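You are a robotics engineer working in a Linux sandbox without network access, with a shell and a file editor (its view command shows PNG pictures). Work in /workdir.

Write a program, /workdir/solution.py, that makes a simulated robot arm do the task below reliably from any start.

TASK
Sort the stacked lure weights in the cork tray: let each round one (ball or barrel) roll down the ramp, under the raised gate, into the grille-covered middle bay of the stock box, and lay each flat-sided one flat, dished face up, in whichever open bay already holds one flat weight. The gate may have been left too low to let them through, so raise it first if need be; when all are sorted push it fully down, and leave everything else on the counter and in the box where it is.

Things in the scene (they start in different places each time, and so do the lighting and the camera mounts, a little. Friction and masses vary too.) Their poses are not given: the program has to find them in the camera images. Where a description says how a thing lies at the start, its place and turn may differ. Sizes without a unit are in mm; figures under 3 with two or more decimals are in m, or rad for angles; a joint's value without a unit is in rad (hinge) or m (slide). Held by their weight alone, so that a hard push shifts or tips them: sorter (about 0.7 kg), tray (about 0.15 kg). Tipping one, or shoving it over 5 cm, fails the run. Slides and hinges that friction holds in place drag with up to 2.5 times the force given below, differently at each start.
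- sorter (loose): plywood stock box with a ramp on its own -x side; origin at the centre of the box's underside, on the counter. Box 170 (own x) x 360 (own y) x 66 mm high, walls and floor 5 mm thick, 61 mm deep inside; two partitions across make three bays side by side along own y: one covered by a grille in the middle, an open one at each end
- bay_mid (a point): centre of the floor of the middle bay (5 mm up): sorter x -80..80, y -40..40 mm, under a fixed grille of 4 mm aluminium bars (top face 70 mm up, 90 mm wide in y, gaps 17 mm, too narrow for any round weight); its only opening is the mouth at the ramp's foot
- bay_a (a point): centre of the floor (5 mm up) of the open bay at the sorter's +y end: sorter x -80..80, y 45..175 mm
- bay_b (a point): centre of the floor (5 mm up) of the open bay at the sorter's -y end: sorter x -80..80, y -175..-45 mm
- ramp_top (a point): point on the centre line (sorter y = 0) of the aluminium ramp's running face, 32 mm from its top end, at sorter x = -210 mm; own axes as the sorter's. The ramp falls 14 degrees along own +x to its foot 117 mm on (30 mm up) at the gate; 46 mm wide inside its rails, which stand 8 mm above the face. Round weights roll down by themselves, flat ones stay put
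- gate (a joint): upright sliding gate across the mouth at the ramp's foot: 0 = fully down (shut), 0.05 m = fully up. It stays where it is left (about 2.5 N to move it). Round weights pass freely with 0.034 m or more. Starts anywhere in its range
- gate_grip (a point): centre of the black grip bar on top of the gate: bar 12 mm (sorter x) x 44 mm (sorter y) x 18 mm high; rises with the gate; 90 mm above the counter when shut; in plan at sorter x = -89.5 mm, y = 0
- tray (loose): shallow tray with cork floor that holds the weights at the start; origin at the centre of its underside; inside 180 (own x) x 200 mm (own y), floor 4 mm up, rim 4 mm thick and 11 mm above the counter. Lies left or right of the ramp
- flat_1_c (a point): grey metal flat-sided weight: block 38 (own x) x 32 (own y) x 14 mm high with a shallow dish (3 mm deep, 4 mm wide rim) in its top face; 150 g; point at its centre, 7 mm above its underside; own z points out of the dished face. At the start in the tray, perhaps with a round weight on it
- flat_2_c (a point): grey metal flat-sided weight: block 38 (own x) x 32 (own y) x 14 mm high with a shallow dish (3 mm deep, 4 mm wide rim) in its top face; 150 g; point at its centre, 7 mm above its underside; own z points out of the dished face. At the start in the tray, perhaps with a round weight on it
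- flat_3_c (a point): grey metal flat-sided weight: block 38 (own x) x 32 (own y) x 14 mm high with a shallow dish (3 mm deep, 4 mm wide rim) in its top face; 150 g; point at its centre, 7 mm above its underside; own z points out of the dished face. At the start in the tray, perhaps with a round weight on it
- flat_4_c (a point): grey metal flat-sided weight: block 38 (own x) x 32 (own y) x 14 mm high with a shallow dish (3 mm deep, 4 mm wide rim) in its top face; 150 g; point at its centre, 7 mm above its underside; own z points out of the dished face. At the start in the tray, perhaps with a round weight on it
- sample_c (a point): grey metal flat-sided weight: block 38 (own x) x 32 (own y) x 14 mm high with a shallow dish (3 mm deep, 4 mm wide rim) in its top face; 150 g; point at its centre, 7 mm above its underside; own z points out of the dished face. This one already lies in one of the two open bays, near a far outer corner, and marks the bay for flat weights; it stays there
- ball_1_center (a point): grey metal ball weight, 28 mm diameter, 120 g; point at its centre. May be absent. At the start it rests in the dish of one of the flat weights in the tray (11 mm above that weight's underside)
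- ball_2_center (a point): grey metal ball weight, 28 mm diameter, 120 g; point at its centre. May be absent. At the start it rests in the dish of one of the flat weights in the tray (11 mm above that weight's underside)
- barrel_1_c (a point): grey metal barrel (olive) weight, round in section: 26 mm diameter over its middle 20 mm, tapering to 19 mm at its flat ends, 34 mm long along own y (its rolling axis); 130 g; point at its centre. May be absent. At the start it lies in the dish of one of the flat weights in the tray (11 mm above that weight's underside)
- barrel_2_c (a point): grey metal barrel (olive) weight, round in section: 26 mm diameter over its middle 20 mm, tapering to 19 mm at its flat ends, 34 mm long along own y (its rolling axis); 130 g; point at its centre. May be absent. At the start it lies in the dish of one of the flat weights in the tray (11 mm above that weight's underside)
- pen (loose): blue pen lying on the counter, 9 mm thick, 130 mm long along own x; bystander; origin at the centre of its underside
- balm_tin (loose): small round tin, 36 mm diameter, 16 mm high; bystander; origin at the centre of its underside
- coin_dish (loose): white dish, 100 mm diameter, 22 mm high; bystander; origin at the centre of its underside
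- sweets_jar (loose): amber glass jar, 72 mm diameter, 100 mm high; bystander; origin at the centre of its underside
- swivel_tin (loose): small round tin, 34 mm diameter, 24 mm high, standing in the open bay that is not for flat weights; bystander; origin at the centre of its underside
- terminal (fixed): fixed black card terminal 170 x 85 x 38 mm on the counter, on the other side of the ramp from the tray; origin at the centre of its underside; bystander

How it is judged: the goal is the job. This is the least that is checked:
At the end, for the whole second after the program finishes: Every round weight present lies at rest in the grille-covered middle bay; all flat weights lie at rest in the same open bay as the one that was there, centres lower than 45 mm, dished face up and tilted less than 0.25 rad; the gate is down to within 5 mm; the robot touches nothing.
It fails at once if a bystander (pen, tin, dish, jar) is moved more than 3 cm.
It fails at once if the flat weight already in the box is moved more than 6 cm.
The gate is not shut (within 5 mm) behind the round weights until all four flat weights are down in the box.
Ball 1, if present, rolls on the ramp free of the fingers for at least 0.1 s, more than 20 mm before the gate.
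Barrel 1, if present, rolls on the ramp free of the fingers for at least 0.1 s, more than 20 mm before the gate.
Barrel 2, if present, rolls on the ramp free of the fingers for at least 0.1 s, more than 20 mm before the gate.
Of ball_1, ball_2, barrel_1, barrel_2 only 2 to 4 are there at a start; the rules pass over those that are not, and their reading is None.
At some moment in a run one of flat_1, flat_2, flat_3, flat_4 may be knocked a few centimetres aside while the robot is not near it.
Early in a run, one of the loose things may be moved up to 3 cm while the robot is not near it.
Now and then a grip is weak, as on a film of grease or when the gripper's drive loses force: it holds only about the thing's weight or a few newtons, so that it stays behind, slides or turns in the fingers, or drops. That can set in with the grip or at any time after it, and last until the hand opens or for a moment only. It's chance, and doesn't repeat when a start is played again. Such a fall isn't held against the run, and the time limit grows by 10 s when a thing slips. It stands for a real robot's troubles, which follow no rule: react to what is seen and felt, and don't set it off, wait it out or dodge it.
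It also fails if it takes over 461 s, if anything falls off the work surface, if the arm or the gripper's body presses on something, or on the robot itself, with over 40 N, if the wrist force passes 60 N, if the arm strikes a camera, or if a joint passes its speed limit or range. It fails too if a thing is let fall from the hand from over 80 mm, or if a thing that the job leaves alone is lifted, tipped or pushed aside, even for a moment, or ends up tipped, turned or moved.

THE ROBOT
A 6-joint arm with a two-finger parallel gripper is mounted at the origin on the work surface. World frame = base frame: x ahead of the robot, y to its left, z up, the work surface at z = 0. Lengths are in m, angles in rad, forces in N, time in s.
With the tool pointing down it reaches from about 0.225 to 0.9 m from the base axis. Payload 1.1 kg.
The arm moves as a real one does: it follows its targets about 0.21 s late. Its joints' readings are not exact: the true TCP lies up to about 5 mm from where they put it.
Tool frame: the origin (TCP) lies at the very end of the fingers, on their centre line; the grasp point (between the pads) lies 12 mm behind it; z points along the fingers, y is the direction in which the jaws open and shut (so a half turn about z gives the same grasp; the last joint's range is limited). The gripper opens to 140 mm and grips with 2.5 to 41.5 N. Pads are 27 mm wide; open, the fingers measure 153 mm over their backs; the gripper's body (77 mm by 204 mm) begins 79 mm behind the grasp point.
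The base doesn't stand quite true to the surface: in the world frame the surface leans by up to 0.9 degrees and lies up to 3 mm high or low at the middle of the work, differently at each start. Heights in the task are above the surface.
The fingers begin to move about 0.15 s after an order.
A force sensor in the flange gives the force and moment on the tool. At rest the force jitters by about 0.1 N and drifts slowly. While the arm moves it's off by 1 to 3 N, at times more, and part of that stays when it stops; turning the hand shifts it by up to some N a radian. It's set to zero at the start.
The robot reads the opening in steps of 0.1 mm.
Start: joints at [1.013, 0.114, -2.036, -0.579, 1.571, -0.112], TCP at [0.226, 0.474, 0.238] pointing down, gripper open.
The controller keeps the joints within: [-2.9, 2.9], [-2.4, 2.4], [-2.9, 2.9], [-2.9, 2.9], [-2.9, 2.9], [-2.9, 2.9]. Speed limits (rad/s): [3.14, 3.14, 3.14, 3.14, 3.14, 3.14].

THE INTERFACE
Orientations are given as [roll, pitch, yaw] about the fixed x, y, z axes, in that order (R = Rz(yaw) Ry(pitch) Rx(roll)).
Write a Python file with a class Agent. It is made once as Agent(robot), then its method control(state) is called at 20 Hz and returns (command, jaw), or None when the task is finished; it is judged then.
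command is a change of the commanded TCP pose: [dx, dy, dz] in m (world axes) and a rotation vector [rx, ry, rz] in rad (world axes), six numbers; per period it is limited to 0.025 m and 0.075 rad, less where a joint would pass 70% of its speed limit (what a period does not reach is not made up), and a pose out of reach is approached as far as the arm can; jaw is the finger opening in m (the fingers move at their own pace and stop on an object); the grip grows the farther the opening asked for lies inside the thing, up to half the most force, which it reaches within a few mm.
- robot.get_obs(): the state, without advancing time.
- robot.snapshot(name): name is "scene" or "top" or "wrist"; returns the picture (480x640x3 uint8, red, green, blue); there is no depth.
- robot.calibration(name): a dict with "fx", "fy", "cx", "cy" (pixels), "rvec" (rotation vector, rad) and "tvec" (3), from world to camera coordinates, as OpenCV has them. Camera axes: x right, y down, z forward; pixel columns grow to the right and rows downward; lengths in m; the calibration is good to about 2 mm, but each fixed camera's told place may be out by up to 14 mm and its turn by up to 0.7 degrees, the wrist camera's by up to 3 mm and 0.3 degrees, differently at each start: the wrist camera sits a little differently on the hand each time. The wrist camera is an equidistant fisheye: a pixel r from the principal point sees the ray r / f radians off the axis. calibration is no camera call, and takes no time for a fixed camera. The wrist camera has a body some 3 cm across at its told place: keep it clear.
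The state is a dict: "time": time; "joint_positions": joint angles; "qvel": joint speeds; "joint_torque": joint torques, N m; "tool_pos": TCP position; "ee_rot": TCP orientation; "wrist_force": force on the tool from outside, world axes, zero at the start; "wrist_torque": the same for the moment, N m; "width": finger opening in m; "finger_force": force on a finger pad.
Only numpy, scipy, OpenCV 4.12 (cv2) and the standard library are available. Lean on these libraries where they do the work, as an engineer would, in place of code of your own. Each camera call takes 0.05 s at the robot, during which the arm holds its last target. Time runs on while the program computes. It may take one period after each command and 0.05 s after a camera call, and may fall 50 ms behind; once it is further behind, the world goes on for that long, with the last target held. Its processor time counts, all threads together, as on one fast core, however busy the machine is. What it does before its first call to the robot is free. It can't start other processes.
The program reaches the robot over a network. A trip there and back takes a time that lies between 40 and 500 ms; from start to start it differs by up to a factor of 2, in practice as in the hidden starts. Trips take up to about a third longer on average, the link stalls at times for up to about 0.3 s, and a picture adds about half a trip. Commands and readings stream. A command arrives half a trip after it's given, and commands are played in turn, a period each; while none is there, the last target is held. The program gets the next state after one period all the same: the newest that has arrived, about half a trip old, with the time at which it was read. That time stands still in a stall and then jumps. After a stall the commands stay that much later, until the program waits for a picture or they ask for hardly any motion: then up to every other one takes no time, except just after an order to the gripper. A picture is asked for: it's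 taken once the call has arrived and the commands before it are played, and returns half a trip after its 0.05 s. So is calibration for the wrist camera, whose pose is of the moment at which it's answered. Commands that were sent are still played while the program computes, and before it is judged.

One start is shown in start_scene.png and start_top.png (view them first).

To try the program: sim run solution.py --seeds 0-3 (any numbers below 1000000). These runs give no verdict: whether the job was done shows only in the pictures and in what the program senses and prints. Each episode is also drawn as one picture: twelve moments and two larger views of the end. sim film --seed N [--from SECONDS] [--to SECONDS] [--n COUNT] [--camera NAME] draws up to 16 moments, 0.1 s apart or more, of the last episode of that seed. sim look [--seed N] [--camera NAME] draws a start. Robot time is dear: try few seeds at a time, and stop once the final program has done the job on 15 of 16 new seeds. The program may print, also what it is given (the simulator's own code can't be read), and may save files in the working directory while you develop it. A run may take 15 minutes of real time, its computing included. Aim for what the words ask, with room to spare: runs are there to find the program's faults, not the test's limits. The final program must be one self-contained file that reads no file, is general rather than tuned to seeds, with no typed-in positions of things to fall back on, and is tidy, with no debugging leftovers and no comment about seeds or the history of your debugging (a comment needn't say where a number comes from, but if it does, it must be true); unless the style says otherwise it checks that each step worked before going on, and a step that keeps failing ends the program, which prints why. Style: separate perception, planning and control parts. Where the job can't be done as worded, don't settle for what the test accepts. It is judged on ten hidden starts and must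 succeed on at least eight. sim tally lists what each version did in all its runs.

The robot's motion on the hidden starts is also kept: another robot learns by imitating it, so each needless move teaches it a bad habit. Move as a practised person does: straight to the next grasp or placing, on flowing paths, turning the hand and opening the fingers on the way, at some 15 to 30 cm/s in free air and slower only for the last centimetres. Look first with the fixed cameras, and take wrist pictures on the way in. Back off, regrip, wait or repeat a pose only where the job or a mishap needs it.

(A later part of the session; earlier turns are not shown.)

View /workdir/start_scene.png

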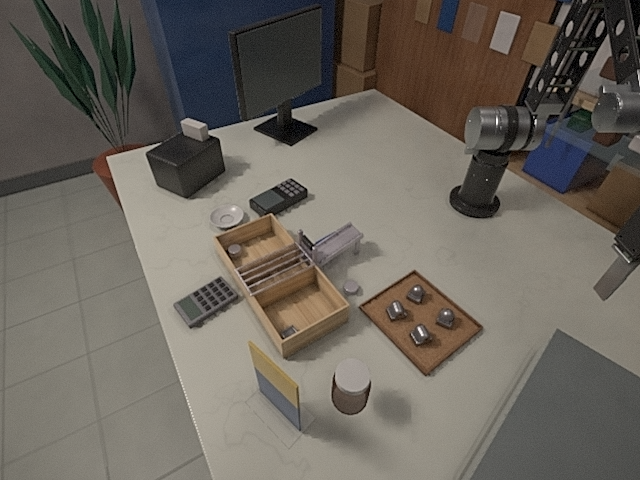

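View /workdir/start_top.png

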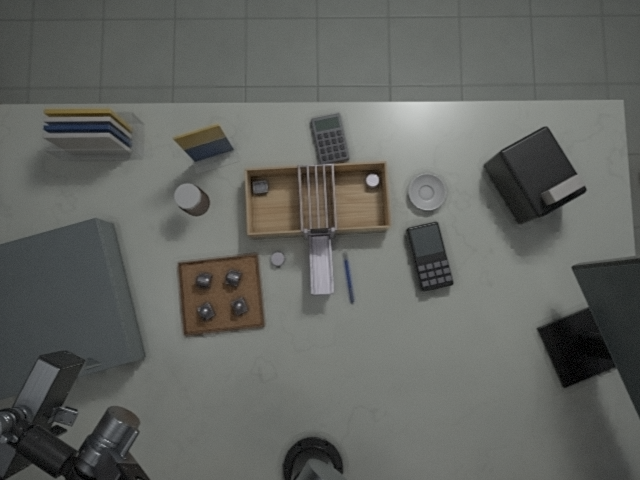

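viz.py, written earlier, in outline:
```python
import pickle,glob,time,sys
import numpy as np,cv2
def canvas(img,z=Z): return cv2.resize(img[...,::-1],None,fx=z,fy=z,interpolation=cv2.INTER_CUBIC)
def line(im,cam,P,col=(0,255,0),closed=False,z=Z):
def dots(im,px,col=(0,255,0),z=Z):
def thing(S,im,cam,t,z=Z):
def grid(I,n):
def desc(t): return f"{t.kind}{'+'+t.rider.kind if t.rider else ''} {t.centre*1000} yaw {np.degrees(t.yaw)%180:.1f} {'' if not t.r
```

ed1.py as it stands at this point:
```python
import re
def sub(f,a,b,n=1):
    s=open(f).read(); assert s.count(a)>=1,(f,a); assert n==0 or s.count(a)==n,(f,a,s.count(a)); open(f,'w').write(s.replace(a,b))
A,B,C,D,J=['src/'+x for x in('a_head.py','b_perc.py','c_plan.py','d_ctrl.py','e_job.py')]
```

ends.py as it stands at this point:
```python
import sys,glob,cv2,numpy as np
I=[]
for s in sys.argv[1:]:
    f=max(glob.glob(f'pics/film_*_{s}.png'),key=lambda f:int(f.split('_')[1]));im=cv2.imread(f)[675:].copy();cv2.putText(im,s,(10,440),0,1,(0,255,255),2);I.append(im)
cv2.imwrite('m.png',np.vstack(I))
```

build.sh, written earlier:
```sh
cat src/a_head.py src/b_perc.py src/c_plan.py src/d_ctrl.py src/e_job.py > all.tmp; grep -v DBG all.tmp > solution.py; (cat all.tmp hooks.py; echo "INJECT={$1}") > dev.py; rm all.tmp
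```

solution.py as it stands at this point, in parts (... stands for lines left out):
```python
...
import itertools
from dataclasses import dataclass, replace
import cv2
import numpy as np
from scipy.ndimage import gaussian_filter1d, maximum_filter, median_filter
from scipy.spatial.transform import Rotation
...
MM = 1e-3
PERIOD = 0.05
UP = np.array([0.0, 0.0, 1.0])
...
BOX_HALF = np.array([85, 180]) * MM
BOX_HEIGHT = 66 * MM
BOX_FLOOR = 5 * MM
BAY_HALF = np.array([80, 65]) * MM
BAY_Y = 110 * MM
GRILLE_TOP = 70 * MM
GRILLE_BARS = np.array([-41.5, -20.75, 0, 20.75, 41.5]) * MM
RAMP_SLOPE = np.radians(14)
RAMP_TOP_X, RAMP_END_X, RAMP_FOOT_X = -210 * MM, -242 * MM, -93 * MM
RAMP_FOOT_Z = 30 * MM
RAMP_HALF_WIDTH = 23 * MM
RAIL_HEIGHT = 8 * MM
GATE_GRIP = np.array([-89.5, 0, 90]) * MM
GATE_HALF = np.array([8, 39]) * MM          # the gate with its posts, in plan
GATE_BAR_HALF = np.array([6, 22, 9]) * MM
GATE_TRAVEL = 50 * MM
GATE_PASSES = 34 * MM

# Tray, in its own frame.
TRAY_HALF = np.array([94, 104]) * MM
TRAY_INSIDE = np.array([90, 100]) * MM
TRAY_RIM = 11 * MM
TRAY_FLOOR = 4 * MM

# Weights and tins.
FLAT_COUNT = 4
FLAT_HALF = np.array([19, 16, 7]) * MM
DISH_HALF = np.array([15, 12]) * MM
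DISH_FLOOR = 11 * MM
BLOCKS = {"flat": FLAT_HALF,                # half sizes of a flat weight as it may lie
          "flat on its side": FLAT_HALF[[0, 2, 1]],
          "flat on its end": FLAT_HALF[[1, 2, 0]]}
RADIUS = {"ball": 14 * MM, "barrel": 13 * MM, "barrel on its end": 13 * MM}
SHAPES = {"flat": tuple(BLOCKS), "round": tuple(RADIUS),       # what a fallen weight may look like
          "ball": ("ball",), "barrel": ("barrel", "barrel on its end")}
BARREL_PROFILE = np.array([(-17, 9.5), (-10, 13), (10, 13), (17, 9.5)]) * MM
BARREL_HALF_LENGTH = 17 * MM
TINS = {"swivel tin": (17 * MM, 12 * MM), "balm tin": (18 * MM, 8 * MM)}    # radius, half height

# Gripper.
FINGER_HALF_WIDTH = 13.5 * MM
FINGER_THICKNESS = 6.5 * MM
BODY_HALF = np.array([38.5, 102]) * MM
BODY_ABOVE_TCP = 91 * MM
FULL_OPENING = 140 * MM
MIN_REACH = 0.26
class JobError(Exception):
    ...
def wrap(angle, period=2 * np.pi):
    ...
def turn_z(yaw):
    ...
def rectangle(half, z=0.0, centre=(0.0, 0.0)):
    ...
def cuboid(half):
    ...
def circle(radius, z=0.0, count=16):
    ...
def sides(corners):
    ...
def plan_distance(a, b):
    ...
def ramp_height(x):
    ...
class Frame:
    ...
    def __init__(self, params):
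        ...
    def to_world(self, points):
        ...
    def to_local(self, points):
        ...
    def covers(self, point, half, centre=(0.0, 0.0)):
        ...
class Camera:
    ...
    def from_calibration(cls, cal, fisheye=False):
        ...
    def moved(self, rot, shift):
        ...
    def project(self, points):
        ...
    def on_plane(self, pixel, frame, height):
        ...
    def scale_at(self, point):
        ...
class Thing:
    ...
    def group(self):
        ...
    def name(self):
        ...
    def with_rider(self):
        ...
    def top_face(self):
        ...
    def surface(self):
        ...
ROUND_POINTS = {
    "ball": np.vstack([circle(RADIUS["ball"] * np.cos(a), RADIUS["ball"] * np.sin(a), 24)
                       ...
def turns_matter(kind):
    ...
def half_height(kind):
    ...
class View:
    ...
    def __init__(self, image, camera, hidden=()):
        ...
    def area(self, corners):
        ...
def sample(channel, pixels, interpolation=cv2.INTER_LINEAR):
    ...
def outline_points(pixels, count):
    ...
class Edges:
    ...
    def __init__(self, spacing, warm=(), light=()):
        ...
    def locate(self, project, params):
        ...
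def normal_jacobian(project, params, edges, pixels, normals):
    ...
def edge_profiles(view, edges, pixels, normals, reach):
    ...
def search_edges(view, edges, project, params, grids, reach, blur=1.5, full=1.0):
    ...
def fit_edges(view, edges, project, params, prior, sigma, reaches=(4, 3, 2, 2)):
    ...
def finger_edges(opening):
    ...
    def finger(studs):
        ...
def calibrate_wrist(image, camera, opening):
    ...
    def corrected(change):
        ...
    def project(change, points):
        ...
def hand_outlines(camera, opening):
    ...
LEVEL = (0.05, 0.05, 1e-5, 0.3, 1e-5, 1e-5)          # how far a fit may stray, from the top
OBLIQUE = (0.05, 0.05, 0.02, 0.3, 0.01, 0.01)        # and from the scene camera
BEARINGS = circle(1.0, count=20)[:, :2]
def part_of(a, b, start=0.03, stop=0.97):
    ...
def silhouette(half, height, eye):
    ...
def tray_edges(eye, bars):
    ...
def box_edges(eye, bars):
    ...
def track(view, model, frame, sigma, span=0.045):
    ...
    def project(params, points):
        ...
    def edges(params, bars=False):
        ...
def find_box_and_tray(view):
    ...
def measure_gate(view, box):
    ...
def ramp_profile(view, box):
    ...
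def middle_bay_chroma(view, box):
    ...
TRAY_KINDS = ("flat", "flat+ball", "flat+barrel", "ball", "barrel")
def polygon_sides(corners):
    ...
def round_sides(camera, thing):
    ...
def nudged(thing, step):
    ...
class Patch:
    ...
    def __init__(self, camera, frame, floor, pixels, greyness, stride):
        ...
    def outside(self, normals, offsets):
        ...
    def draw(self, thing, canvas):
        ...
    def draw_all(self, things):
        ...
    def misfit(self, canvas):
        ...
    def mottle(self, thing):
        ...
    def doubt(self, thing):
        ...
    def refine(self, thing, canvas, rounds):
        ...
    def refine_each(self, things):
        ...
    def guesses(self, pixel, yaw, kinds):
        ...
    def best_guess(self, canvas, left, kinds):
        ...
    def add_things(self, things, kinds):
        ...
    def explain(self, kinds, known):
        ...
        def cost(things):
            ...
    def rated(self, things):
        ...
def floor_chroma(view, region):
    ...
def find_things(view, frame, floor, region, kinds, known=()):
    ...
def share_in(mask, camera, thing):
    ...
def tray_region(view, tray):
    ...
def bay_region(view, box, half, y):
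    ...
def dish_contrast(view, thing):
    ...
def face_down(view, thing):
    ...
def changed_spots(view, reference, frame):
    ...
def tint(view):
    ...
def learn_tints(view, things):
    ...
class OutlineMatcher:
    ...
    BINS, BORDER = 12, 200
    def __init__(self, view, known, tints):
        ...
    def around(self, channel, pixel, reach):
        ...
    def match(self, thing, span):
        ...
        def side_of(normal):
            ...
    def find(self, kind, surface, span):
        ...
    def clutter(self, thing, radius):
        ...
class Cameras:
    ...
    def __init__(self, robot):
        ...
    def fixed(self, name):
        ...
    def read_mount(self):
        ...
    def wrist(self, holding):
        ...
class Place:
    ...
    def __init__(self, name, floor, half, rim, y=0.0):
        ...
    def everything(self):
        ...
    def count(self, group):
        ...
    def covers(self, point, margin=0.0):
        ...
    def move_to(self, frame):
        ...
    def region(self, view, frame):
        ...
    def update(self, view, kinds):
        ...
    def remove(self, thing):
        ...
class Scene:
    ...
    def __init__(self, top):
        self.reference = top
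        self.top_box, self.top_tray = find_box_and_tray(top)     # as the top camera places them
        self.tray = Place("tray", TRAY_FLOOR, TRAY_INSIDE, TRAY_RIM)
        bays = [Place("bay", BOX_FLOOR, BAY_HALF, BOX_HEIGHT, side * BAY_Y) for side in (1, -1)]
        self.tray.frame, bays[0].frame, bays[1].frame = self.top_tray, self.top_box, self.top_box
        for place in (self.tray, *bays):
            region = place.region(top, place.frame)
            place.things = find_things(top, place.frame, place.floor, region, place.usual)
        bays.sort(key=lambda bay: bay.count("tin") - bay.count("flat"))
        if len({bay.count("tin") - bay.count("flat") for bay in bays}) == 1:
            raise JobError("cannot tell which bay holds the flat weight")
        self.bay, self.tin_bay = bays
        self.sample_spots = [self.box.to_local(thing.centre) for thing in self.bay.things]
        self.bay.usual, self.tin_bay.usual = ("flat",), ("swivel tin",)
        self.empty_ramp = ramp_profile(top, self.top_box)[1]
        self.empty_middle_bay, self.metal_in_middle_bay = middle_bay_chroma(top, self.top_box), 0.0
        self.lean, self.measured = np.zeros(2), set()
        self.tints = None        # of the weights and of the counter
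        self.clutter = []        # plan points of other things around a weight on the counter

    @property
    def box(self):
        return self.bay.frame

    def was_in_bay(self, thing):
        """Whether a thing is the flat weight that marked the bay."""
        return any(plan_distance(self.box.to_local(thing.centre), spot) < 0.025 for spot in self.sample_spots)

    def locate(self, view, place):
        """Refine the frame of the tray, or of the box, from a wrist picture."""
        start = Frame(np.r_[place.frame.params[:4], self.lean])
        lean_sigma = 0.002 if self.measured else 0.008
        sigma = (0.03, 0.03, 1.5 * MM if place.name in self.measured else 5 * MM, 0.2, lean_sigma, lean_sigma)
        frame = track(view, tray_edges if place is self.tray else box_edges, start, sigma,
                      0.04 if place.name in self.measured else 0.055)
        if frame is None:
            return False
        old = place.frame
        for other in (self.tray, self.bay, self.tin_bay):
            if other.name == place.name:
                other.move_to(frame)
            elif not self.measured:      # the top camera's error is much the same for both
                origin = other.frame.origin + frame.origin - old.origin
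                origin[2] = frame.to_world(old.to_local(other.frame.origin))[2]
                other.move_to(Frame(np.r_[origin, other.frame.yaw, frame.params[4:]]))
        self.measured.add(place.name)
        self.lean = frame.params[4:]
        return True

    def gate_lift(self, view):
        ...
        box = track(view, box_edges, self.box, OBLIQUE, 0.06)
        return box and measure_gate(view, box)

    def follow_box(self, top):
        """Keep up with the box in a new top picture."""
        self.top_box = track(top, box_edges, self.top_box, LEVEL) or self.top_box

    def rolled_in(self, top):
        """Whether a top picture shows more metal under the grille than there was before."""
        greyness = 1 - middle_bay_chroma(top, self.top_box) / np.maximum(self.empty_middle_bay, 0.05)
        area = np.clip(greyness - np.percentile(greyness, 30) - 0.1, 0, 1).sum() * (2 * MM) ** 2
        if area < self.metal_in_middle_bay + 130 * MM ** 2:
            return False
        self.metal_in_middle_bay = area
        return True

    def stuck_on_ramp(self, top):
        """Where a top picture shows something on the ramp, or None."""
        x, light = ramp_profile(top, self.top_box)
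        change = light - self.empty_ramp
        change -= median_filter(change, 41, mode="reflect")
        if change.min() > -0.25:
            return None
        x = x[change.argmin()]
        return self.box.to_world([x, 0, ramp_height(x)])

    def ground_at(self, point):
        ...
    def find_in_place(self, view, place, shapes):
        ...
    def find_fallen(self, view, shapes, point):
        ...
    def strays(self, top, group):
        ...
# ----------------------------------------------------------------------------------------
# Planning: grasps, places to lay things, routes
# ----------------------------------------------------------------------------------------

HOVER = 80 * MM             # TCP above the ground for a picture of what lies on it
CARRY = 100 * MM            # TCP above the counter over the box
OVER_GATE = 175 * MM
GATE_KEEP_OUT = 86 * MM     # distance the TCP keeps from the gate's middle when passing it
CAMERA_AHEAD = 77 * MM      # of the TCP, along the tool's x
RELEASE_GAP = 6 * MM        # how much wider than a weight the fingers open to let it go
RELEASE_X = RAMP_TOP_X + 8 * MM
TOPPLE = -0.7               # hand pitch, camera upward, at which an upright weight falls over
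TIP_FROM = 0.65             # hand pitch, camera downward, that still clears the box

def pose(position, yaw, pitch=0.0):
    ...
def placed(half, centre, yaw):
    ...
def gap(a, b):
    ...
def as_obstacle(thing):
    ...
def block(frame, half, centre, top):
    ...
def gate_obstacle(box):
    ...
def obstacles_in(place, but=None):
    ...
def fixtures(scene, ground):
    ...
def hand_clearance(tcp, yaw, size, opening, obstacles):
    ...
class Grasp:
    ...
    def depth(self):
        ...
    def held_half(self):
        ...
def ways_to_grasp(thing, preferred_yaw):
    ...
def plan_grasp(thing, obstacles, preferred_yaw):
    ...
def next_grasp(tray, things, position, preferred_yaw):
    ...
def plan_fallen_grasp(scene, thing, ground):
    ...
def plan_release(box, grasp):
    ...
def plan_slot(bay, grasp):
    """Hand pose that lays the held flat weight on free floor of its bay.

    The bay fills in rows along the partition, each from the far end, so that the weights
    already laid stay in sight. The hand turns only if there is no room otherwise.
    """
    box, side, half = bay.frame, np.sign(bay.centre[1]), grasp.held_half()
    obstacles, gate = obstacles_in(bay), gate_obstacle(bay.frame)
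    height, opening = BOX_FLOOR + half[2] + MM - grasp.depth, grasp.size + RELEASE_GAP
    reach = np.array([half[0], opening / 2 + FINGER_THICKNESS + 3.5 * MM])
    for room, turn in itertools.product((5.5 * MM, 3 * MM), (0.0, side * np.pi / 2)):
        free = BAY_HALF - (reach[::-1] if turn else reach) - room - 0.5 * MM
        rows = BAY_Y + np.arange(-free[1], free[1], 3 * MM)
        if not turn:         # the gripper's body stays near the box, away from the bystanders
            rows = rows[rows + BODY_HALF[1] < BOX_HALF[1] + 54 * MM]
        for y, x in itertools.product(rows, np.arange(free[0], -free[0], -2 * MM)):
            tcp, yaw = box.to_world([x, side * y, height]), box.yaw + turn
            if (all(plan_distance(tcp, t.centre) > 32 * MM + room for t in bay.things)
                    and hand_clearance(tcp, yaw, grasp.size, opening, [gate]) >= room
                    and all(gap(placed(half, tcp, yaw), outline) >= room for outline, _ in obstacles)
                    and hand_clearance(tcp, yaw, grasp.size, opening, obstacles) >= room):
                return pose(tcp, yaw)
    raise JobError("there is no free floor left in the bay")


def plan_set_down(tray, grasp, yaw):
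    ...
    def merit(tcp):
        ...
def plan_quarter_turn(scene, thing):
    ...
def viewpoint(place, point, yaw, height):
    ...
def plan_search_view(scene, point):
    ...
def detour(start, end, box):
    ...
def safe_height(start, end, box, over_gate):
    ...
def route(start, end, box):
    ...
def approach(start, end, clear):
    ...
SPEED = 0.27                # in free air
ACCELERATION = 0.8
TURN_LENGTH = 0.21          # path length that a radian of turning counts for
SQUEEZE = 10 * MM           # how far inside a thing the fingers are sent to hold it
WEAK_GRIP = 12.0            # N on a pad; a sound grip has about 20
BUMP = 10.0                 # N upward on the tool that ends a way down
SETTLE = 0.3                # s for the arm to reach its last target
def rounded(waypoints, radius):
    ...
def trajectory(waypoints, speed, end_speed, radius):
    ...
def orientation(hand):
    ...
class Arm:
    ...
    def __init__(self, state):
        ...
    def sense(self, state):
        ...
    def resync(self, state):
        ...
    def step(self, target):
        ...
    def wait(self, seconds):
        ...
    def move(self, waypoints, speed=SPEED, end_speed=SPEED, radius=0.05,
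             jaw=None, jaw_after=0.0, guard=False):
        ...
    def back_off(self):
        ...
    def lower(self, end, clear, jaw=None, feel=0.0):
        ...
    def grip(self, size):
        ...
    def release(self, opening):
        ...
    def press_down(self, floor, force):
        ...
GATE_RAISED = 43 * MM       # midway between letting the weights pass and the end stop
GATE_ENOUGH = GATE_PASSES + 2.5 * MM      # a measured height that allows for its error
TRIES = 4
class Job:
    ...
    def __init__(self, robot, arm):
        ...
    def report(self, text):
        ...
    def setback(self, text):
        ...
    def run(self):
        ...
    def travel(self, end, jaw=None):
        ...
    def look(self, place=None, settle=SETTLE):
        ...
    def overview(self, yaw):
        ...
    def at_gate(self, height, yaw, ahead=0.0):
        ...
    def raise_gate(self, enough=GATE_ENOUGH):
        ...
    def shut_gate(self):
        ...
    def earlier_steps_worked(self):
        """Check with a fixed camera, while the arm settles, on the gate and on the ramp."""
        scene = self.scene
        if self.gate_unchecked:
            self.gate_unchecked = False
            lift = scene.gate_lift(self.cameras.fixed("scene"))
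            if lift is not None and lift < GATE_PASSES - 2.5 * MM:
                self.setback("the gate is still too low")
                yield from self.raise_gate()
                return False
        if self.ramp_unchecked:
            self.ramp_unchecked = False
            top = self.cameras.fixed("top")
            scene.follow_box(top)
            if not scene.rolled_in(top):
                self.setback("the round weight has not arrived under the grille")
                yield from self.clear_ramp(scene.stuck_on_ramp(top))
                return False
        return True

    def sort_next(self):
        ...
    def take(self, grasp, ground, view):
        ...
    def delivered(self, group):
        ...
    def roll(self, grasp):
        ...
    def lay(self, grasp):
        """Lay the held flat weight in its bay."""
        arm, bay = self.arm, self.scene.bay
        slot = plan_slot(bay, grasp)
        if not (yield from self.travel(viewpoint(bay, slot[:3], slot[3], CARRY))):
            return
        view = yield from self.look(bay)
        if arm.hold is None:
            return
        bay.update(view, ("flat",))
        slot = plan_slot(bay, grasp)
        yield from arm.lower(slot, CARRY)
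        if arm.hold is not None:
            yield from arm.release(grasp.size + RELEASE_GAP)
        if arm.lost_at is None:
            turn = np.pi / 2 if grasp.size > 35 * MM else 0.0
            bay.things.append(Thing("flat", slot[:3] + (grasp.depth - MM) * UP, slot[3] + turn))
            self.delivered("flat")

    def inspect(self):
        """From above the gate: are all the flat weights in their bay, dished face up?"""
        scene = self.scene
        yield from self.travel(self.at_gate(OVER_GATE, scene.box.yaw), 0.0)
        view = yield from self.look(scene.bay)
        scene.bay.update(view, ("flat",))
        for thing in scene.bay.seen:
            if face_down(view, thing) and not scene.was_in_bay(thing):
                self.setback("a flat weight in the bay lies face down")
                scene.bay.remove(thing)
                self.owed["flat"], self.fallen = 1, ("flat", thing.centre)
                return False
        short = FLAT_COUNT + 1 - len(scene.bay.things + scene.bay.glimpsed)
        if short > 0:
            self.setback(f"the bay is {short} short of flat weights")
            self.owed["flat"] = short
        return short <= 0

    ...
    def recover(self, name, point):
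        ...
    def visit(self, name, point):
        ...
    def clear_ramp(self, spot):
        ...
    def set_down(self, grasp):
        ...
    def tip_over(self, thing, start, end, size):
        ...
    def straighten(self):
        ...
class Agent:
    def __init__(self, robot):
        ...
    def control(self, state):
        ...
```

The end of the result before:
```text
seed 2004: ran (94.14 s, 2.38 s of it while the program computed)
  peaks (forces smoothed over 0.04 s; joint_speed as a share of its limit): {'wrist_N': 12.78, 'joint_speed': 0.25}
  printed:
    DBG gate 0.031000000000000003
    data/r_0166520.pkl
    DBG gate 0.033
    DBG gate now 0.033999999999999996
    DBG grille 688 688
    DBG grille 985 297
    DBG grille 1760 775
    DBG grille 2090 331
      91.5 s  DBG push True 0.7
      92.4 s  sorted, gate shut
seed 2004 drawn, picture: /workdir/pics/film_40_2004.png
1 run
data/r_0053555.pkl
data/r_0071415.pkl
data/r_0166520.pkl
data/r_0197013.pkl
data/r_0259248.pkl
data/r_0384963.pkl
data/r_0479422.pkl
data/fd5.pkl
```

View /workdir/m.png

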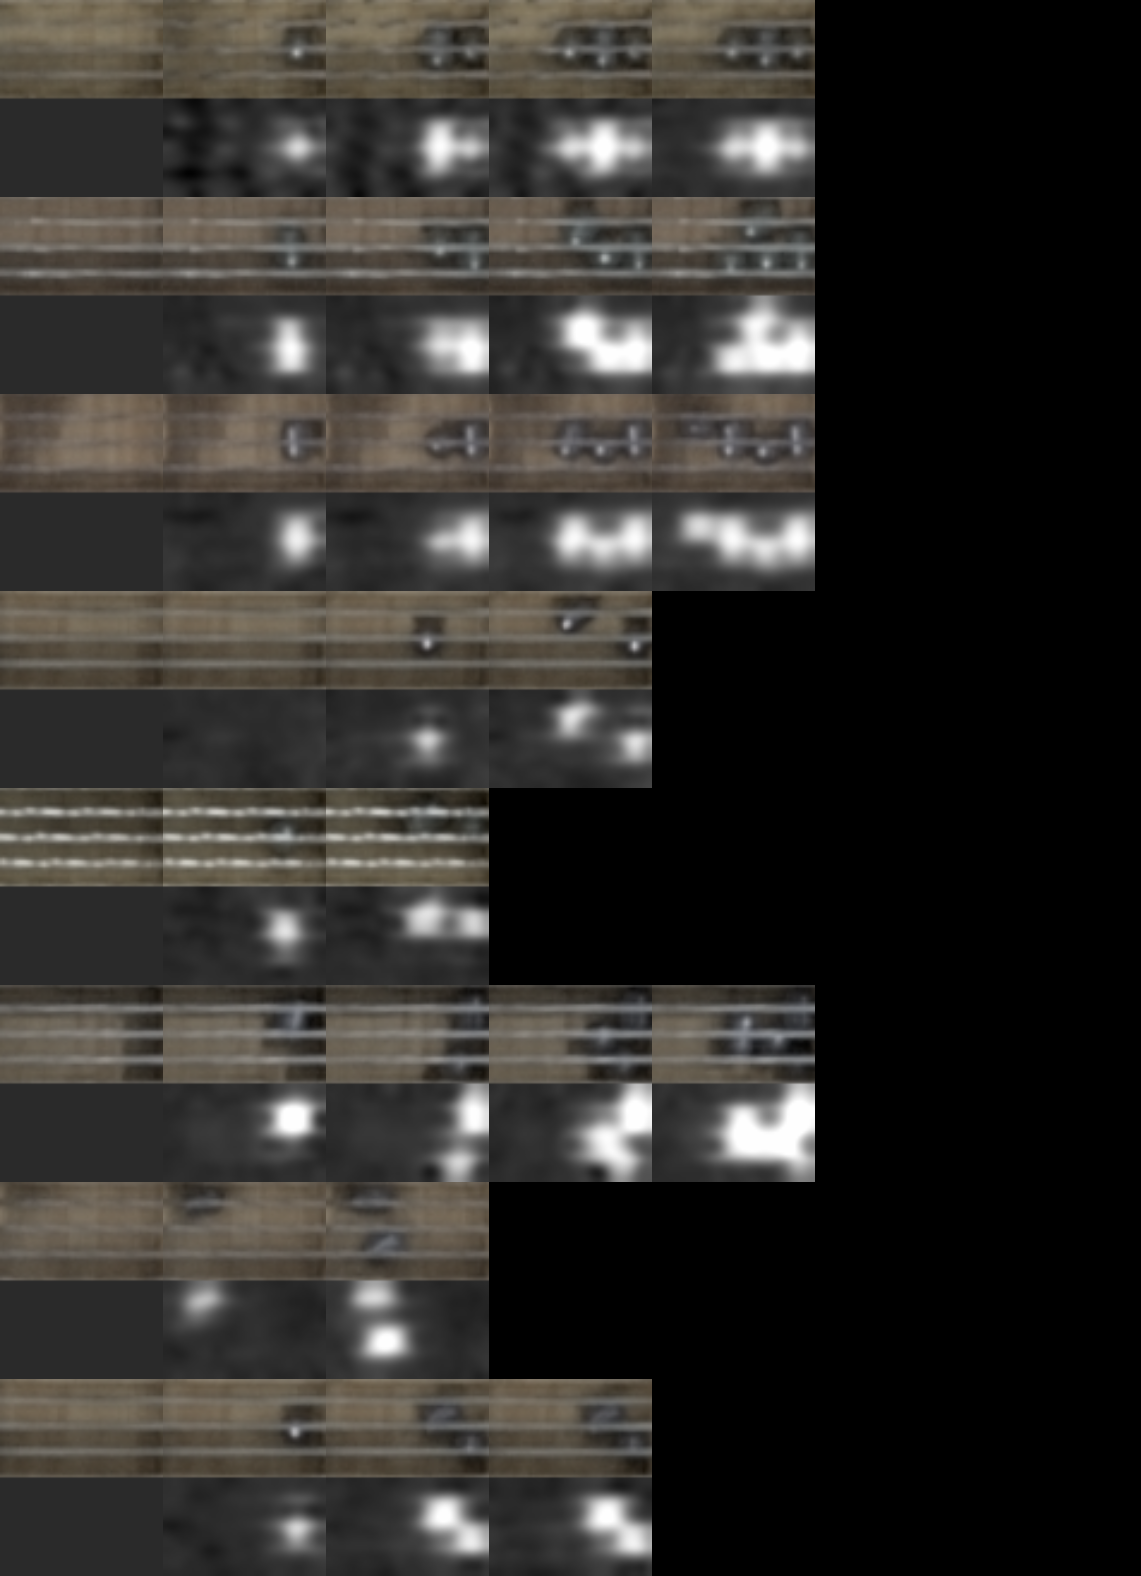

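```bash
cd /workdir && python3 - <<'E'
from viz import *
D=pickle.load(open('mid.pkl','rb'))
for f,L in D.items():
    e=np.maximum(L[0][1],.05);o=[]
    for (t0,a),(t,b) in zip(L,L[1:]):
        g=(a-b)/e;g=g-np.median(g);g=cv2.GaussianBlur(g,(0,0),2);o.append((round(t),round(float(g.max()),2)))
    print(f,o)
E
```

```text
data/r_0053555.pkl [(21, 0.69), (30, 0.65), (40, 0.61), (55, 0.09)]
data/r_0071415.pkl [(27, 0.89), (35, 0.7), (51, 0.83), (64, 0.69)]
data/r_0146214.pkl []
data/r_0166520.pkl [(21, 0.84), (29, 0.41), (38, 0.81), (47, 0.71)]
data/r_0197013.pkl [(14, 0.05), (24, 0.63), (33, 0.71)]
data/r_0259248.pkl [(19, 0.76), (28, 0.7)]
data/r_0384963.pkl [(21, 1.05), (29, 0.78), (39, 0.76), (48, 0.73)]
data/r_0479422.pkl [(19, 0.59), (28, 0.99)]
data/fd5.pkl [(27, 0.66), (36, 0.84), (67, 0.08)]
```

```bash
cd /workdir && cat > ed10.py <<'E'
from ed1 import *
s=open(B).read()
a=s.index('    def rolled_in');b=s.index('    def stuck_on_ramp')
s=s[:a]+'''    def rolled_in(self, top):
        """Whether a top picture shows metal under the grille where the last one showed wood."""
        before, self.middle_bay = self.middle_bay, middle_bay_chroma(top, self.top_box)
        greyer = (before - self.middle_bay) / np.maximum(self.empty_middle_bay, 0.05)
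        return cv2.GaussianBlur(greyer - np.median(greyer), (0, 0), 2).max() > 0.22

'''+s[b:]
open(B,'w').write(s)
sub(B,'self.empty_middle_bay, self.metal_in_middle_bay = middle_bay_chroma(top, self.top_box), 0.0','self.middle_bay = self.empty_middle_bay = middle_bay_chroma(top, self.top_box)')
sub(J,'lift < GATE_PASSES - 2.5 * MM:','lift < GATE_TOO_LOW:')
sub(J,'TRIES = 4\n','GATE_TOO_LOW = GATE_PASSES - 6 * MM       # too low even for the error of the far-off scene camera\nTRIES = 4\n')
E
python3 ed10.py; sh build.sh; python3 -m pyflakes solution.py; md5sum solution.py; sim run solution.py --seeds 3001-3004 && python3 ends.py 3001 3002 3003 3004
```

View /workdir/m.png

```text
7444d56bc6e546d4a23f5a160178b76a  solution.py
seed 3001: ran (90.42 s, 2.03 s of it while the program computed)
  peaks (forces smoothed over 0.04 s; joint_speed as a share of its limit): {'wrist_N': 13.24, 'joint_speed': 0.25}
  printed:
      88.8 s  sorted, gate shut
seed 3002: ran (87.3 s, 1.91 s of it while the program computed)
  peaks (forces smoothed over 0.04 s; joint_speed as a share of its limit): {'wrist_N': 13.56, 'joint_speed': 0.25}
  printed:
      85.6 s  sorted, gate shut
seed 3003: ran (67.82 s, 1.96 s of it while the program computed)
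  peaks (forces smoothed over 0.04 s; joint_speed as a share of its limit): {'wrist_N': 12.82, 'joint_speed': 0.25}
  printed:
      60.3 s  a flat weight in the bay lies face down
      61.8 s  it fell into its bay and lies as it should
      66.2 s  sorted, gate shut
seed 3004: ran (94.3 s, 2.23 s of it while the program computed)
  peaks (forces smoothed over 0.04 s; joint_speed as a share of its limit): {'wrist_N': 16.36, 'joint_speed': 0.36}
  printed:
      92.5 s  sorted, gate shut
seed 3001 drawn, picture: /workdir/pics/film_44_3001.png
seed 3002 drawn, picture: /workdir/pics/film_44_3002.png
seed 3003 drawn, picture: /workdir/pics/film_44_3003.png
seed 3004 drawn, picture: /workdir/pics/film_44_3004.png
4 run
```

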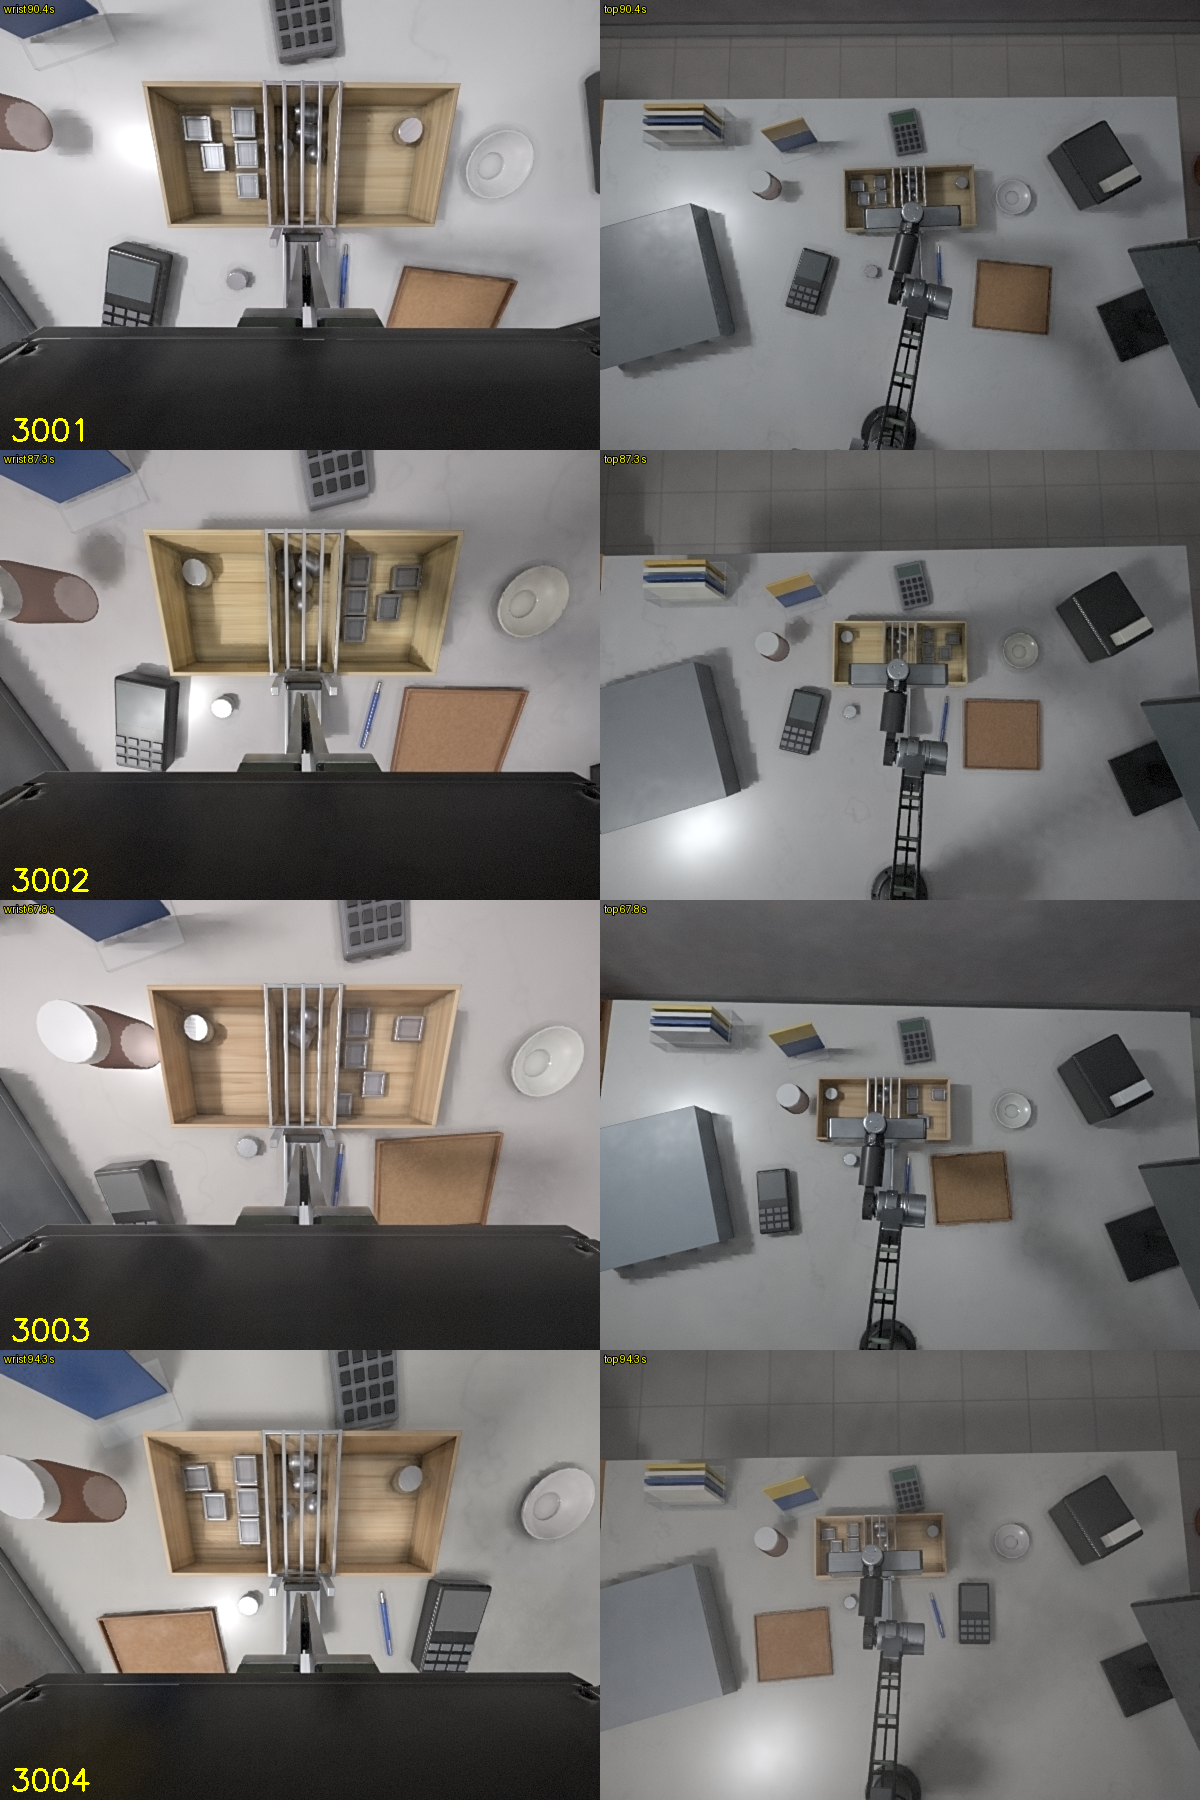

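```bash
cd /workdir && cat > ed11.py <<'E'
from ed1 import *
s=open(B).read()
a=s.index('    def was_in_bay');b=s.index('    def locate(self, view, place)')
s=s[:a]+'''    def face_down_in_bay(self, view):
        """A flat weight in full view that lies face down, other than the one that marks the bay."""
        region = self.bay.region(view, self.box)
        for thing in self.bay.seen:
            local = self.box.to_local(thing.centre)
            if (share_in(region, view.camera, thing) > 0.97 and face_down(view, thing)
                    and all(plan_distance(local, spot) > 0.025 for spot in self.sample_spots)):
                return thing
        return None

'''+s[b:]
open(B,'w').write(s)
s=open(J).read()
a=s.index('        for thing in scene.bay.seen:');b=s.index('        short = FLAT_COUNT')
s=s[:a]+'''        thing = scene.face_down_in_bay(view)
        if thing:
            self.setback("a flat weight in the bay lies face down")
            scene.bay.remove(thing)
            self.owed["flat"], self.fallen = 1, ("flat", thing.centre)
            return False
'''+s[b:]
open(J,'w').write(s)
sub(C,'''            tcp, yaw = box.to_world([x, side * y, height]), box.yaw + turn
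''','''            overhang = not turn and y + BODY_HALF[1] > BOX_HALF[1] + 0.01
            tcp = box.to_world([x, side * y, max(height, OVER_JAR) if overhang else height])
            yaw = box.yaw + turn
''')
sub(C,'GATE_KEEP_OUT =','OVER_JAR = JAR_HEIGHT + 4 * MM - BODY_ABOVE_TCP      # TCP height at which the body clears the jar\nGATE_KEEP_OUT =')
sub(A,'# Weights and tins.','# Weights and bystanders.')
sub(A,'# radius, half height\n','# radius, half height\nJAR_HEIGHT = 100 * MM\n')
sub(J,'''            bay.things.append(Thing("flat", slot[:3] + (grasp.depth - MM) * UP, slot[3] + turn))
''','''            centre = bay.frame.to_world(np.r_[bay.frame.to_local(slot[:3])[:2], bay.floor + FLAT_HALF[2]])
            bay.things.append(Thing("flat", centre, slot[3] + turn))
''')
E
python3 ed11.py; sh build.sh; python3 -m pyflakes solution.py; python3 - <<'E'
exec(open('rp.py').read())
r=Run('data/fd5.pkl');sc=Scene(r.view(r.shots[0]));v=r.view(r.at(92.9));sc.locate(v,sc.bay);sc.locate(v,sc.bay);sc.bay.update(v,('flat',));print(sc.face_down_in_bay(v))
E
md5sum solution.py; sim run solution.py --seeds 4001-4004 && python3 ends.py 4001 4002 4003 4004
```

View /workdir/m.png

```text
Thing(kind='flat', centre=array([0.68, 0.  , 0.01]), yaw=np.float64(3.0977840468557885), rider=None, misfit=0.004465220030397177)
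dab6efaa2e7b15682745d5ceac99807b  solution.py
seed 4001: ran (91.09 s, 2.22 s of it while the program computed)
  peaks (forces smoothed over 0.04 s; joint_speed as a share of its limit): {'wrist_N': 15.52, 'joint_speed': 0.33}
  printed:
       7.8 s  the fingers did not close on the barrel
      89.4 s  sorted, gate shut
seed 4002: ran (89.98 s, 2.37 s of it while the program computed)
  peaks (forces smoothed over 0.04 s; joint_speed as a share of its limit): {'wrist_N': 16.15, 'joint_speed': 0.42}
  printed:
      88.3 s  sorted, gate shut
seed 4003: ran (72.51 s, 1.79 s of it while the program computed)
  peaks (forces smoothed over 0.04 s; joint_speed as a share of its limit): {'wrist_N': 12.87, 'joint_speed': 0.38}
  printed:
      70.8 s  sorted, gate shut
seed 4004: ran (66.85 s, 1.69 s of it while the program computed)
  peaks (forces smoothed over 0.04 s; joint_speed as a share of its limit): {'wrist_N': 12.47, 'joint_speed': 0.32}
  printed:
      51.8 s  the flat slipped from the fingers
      65.2 s  sorted, gate shut
seed 4001 drawn, picture: /workdir/pics/film_48_4001.png
seed 4002 drawn, picture: /workdir/pics/film_48_4002.png
seed 4003 drawn, picture: /workdir/pics/film_48_4003.png
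seed 4004 drawn, picture: /workdir/pics/film_48_4004.png
4 run
```

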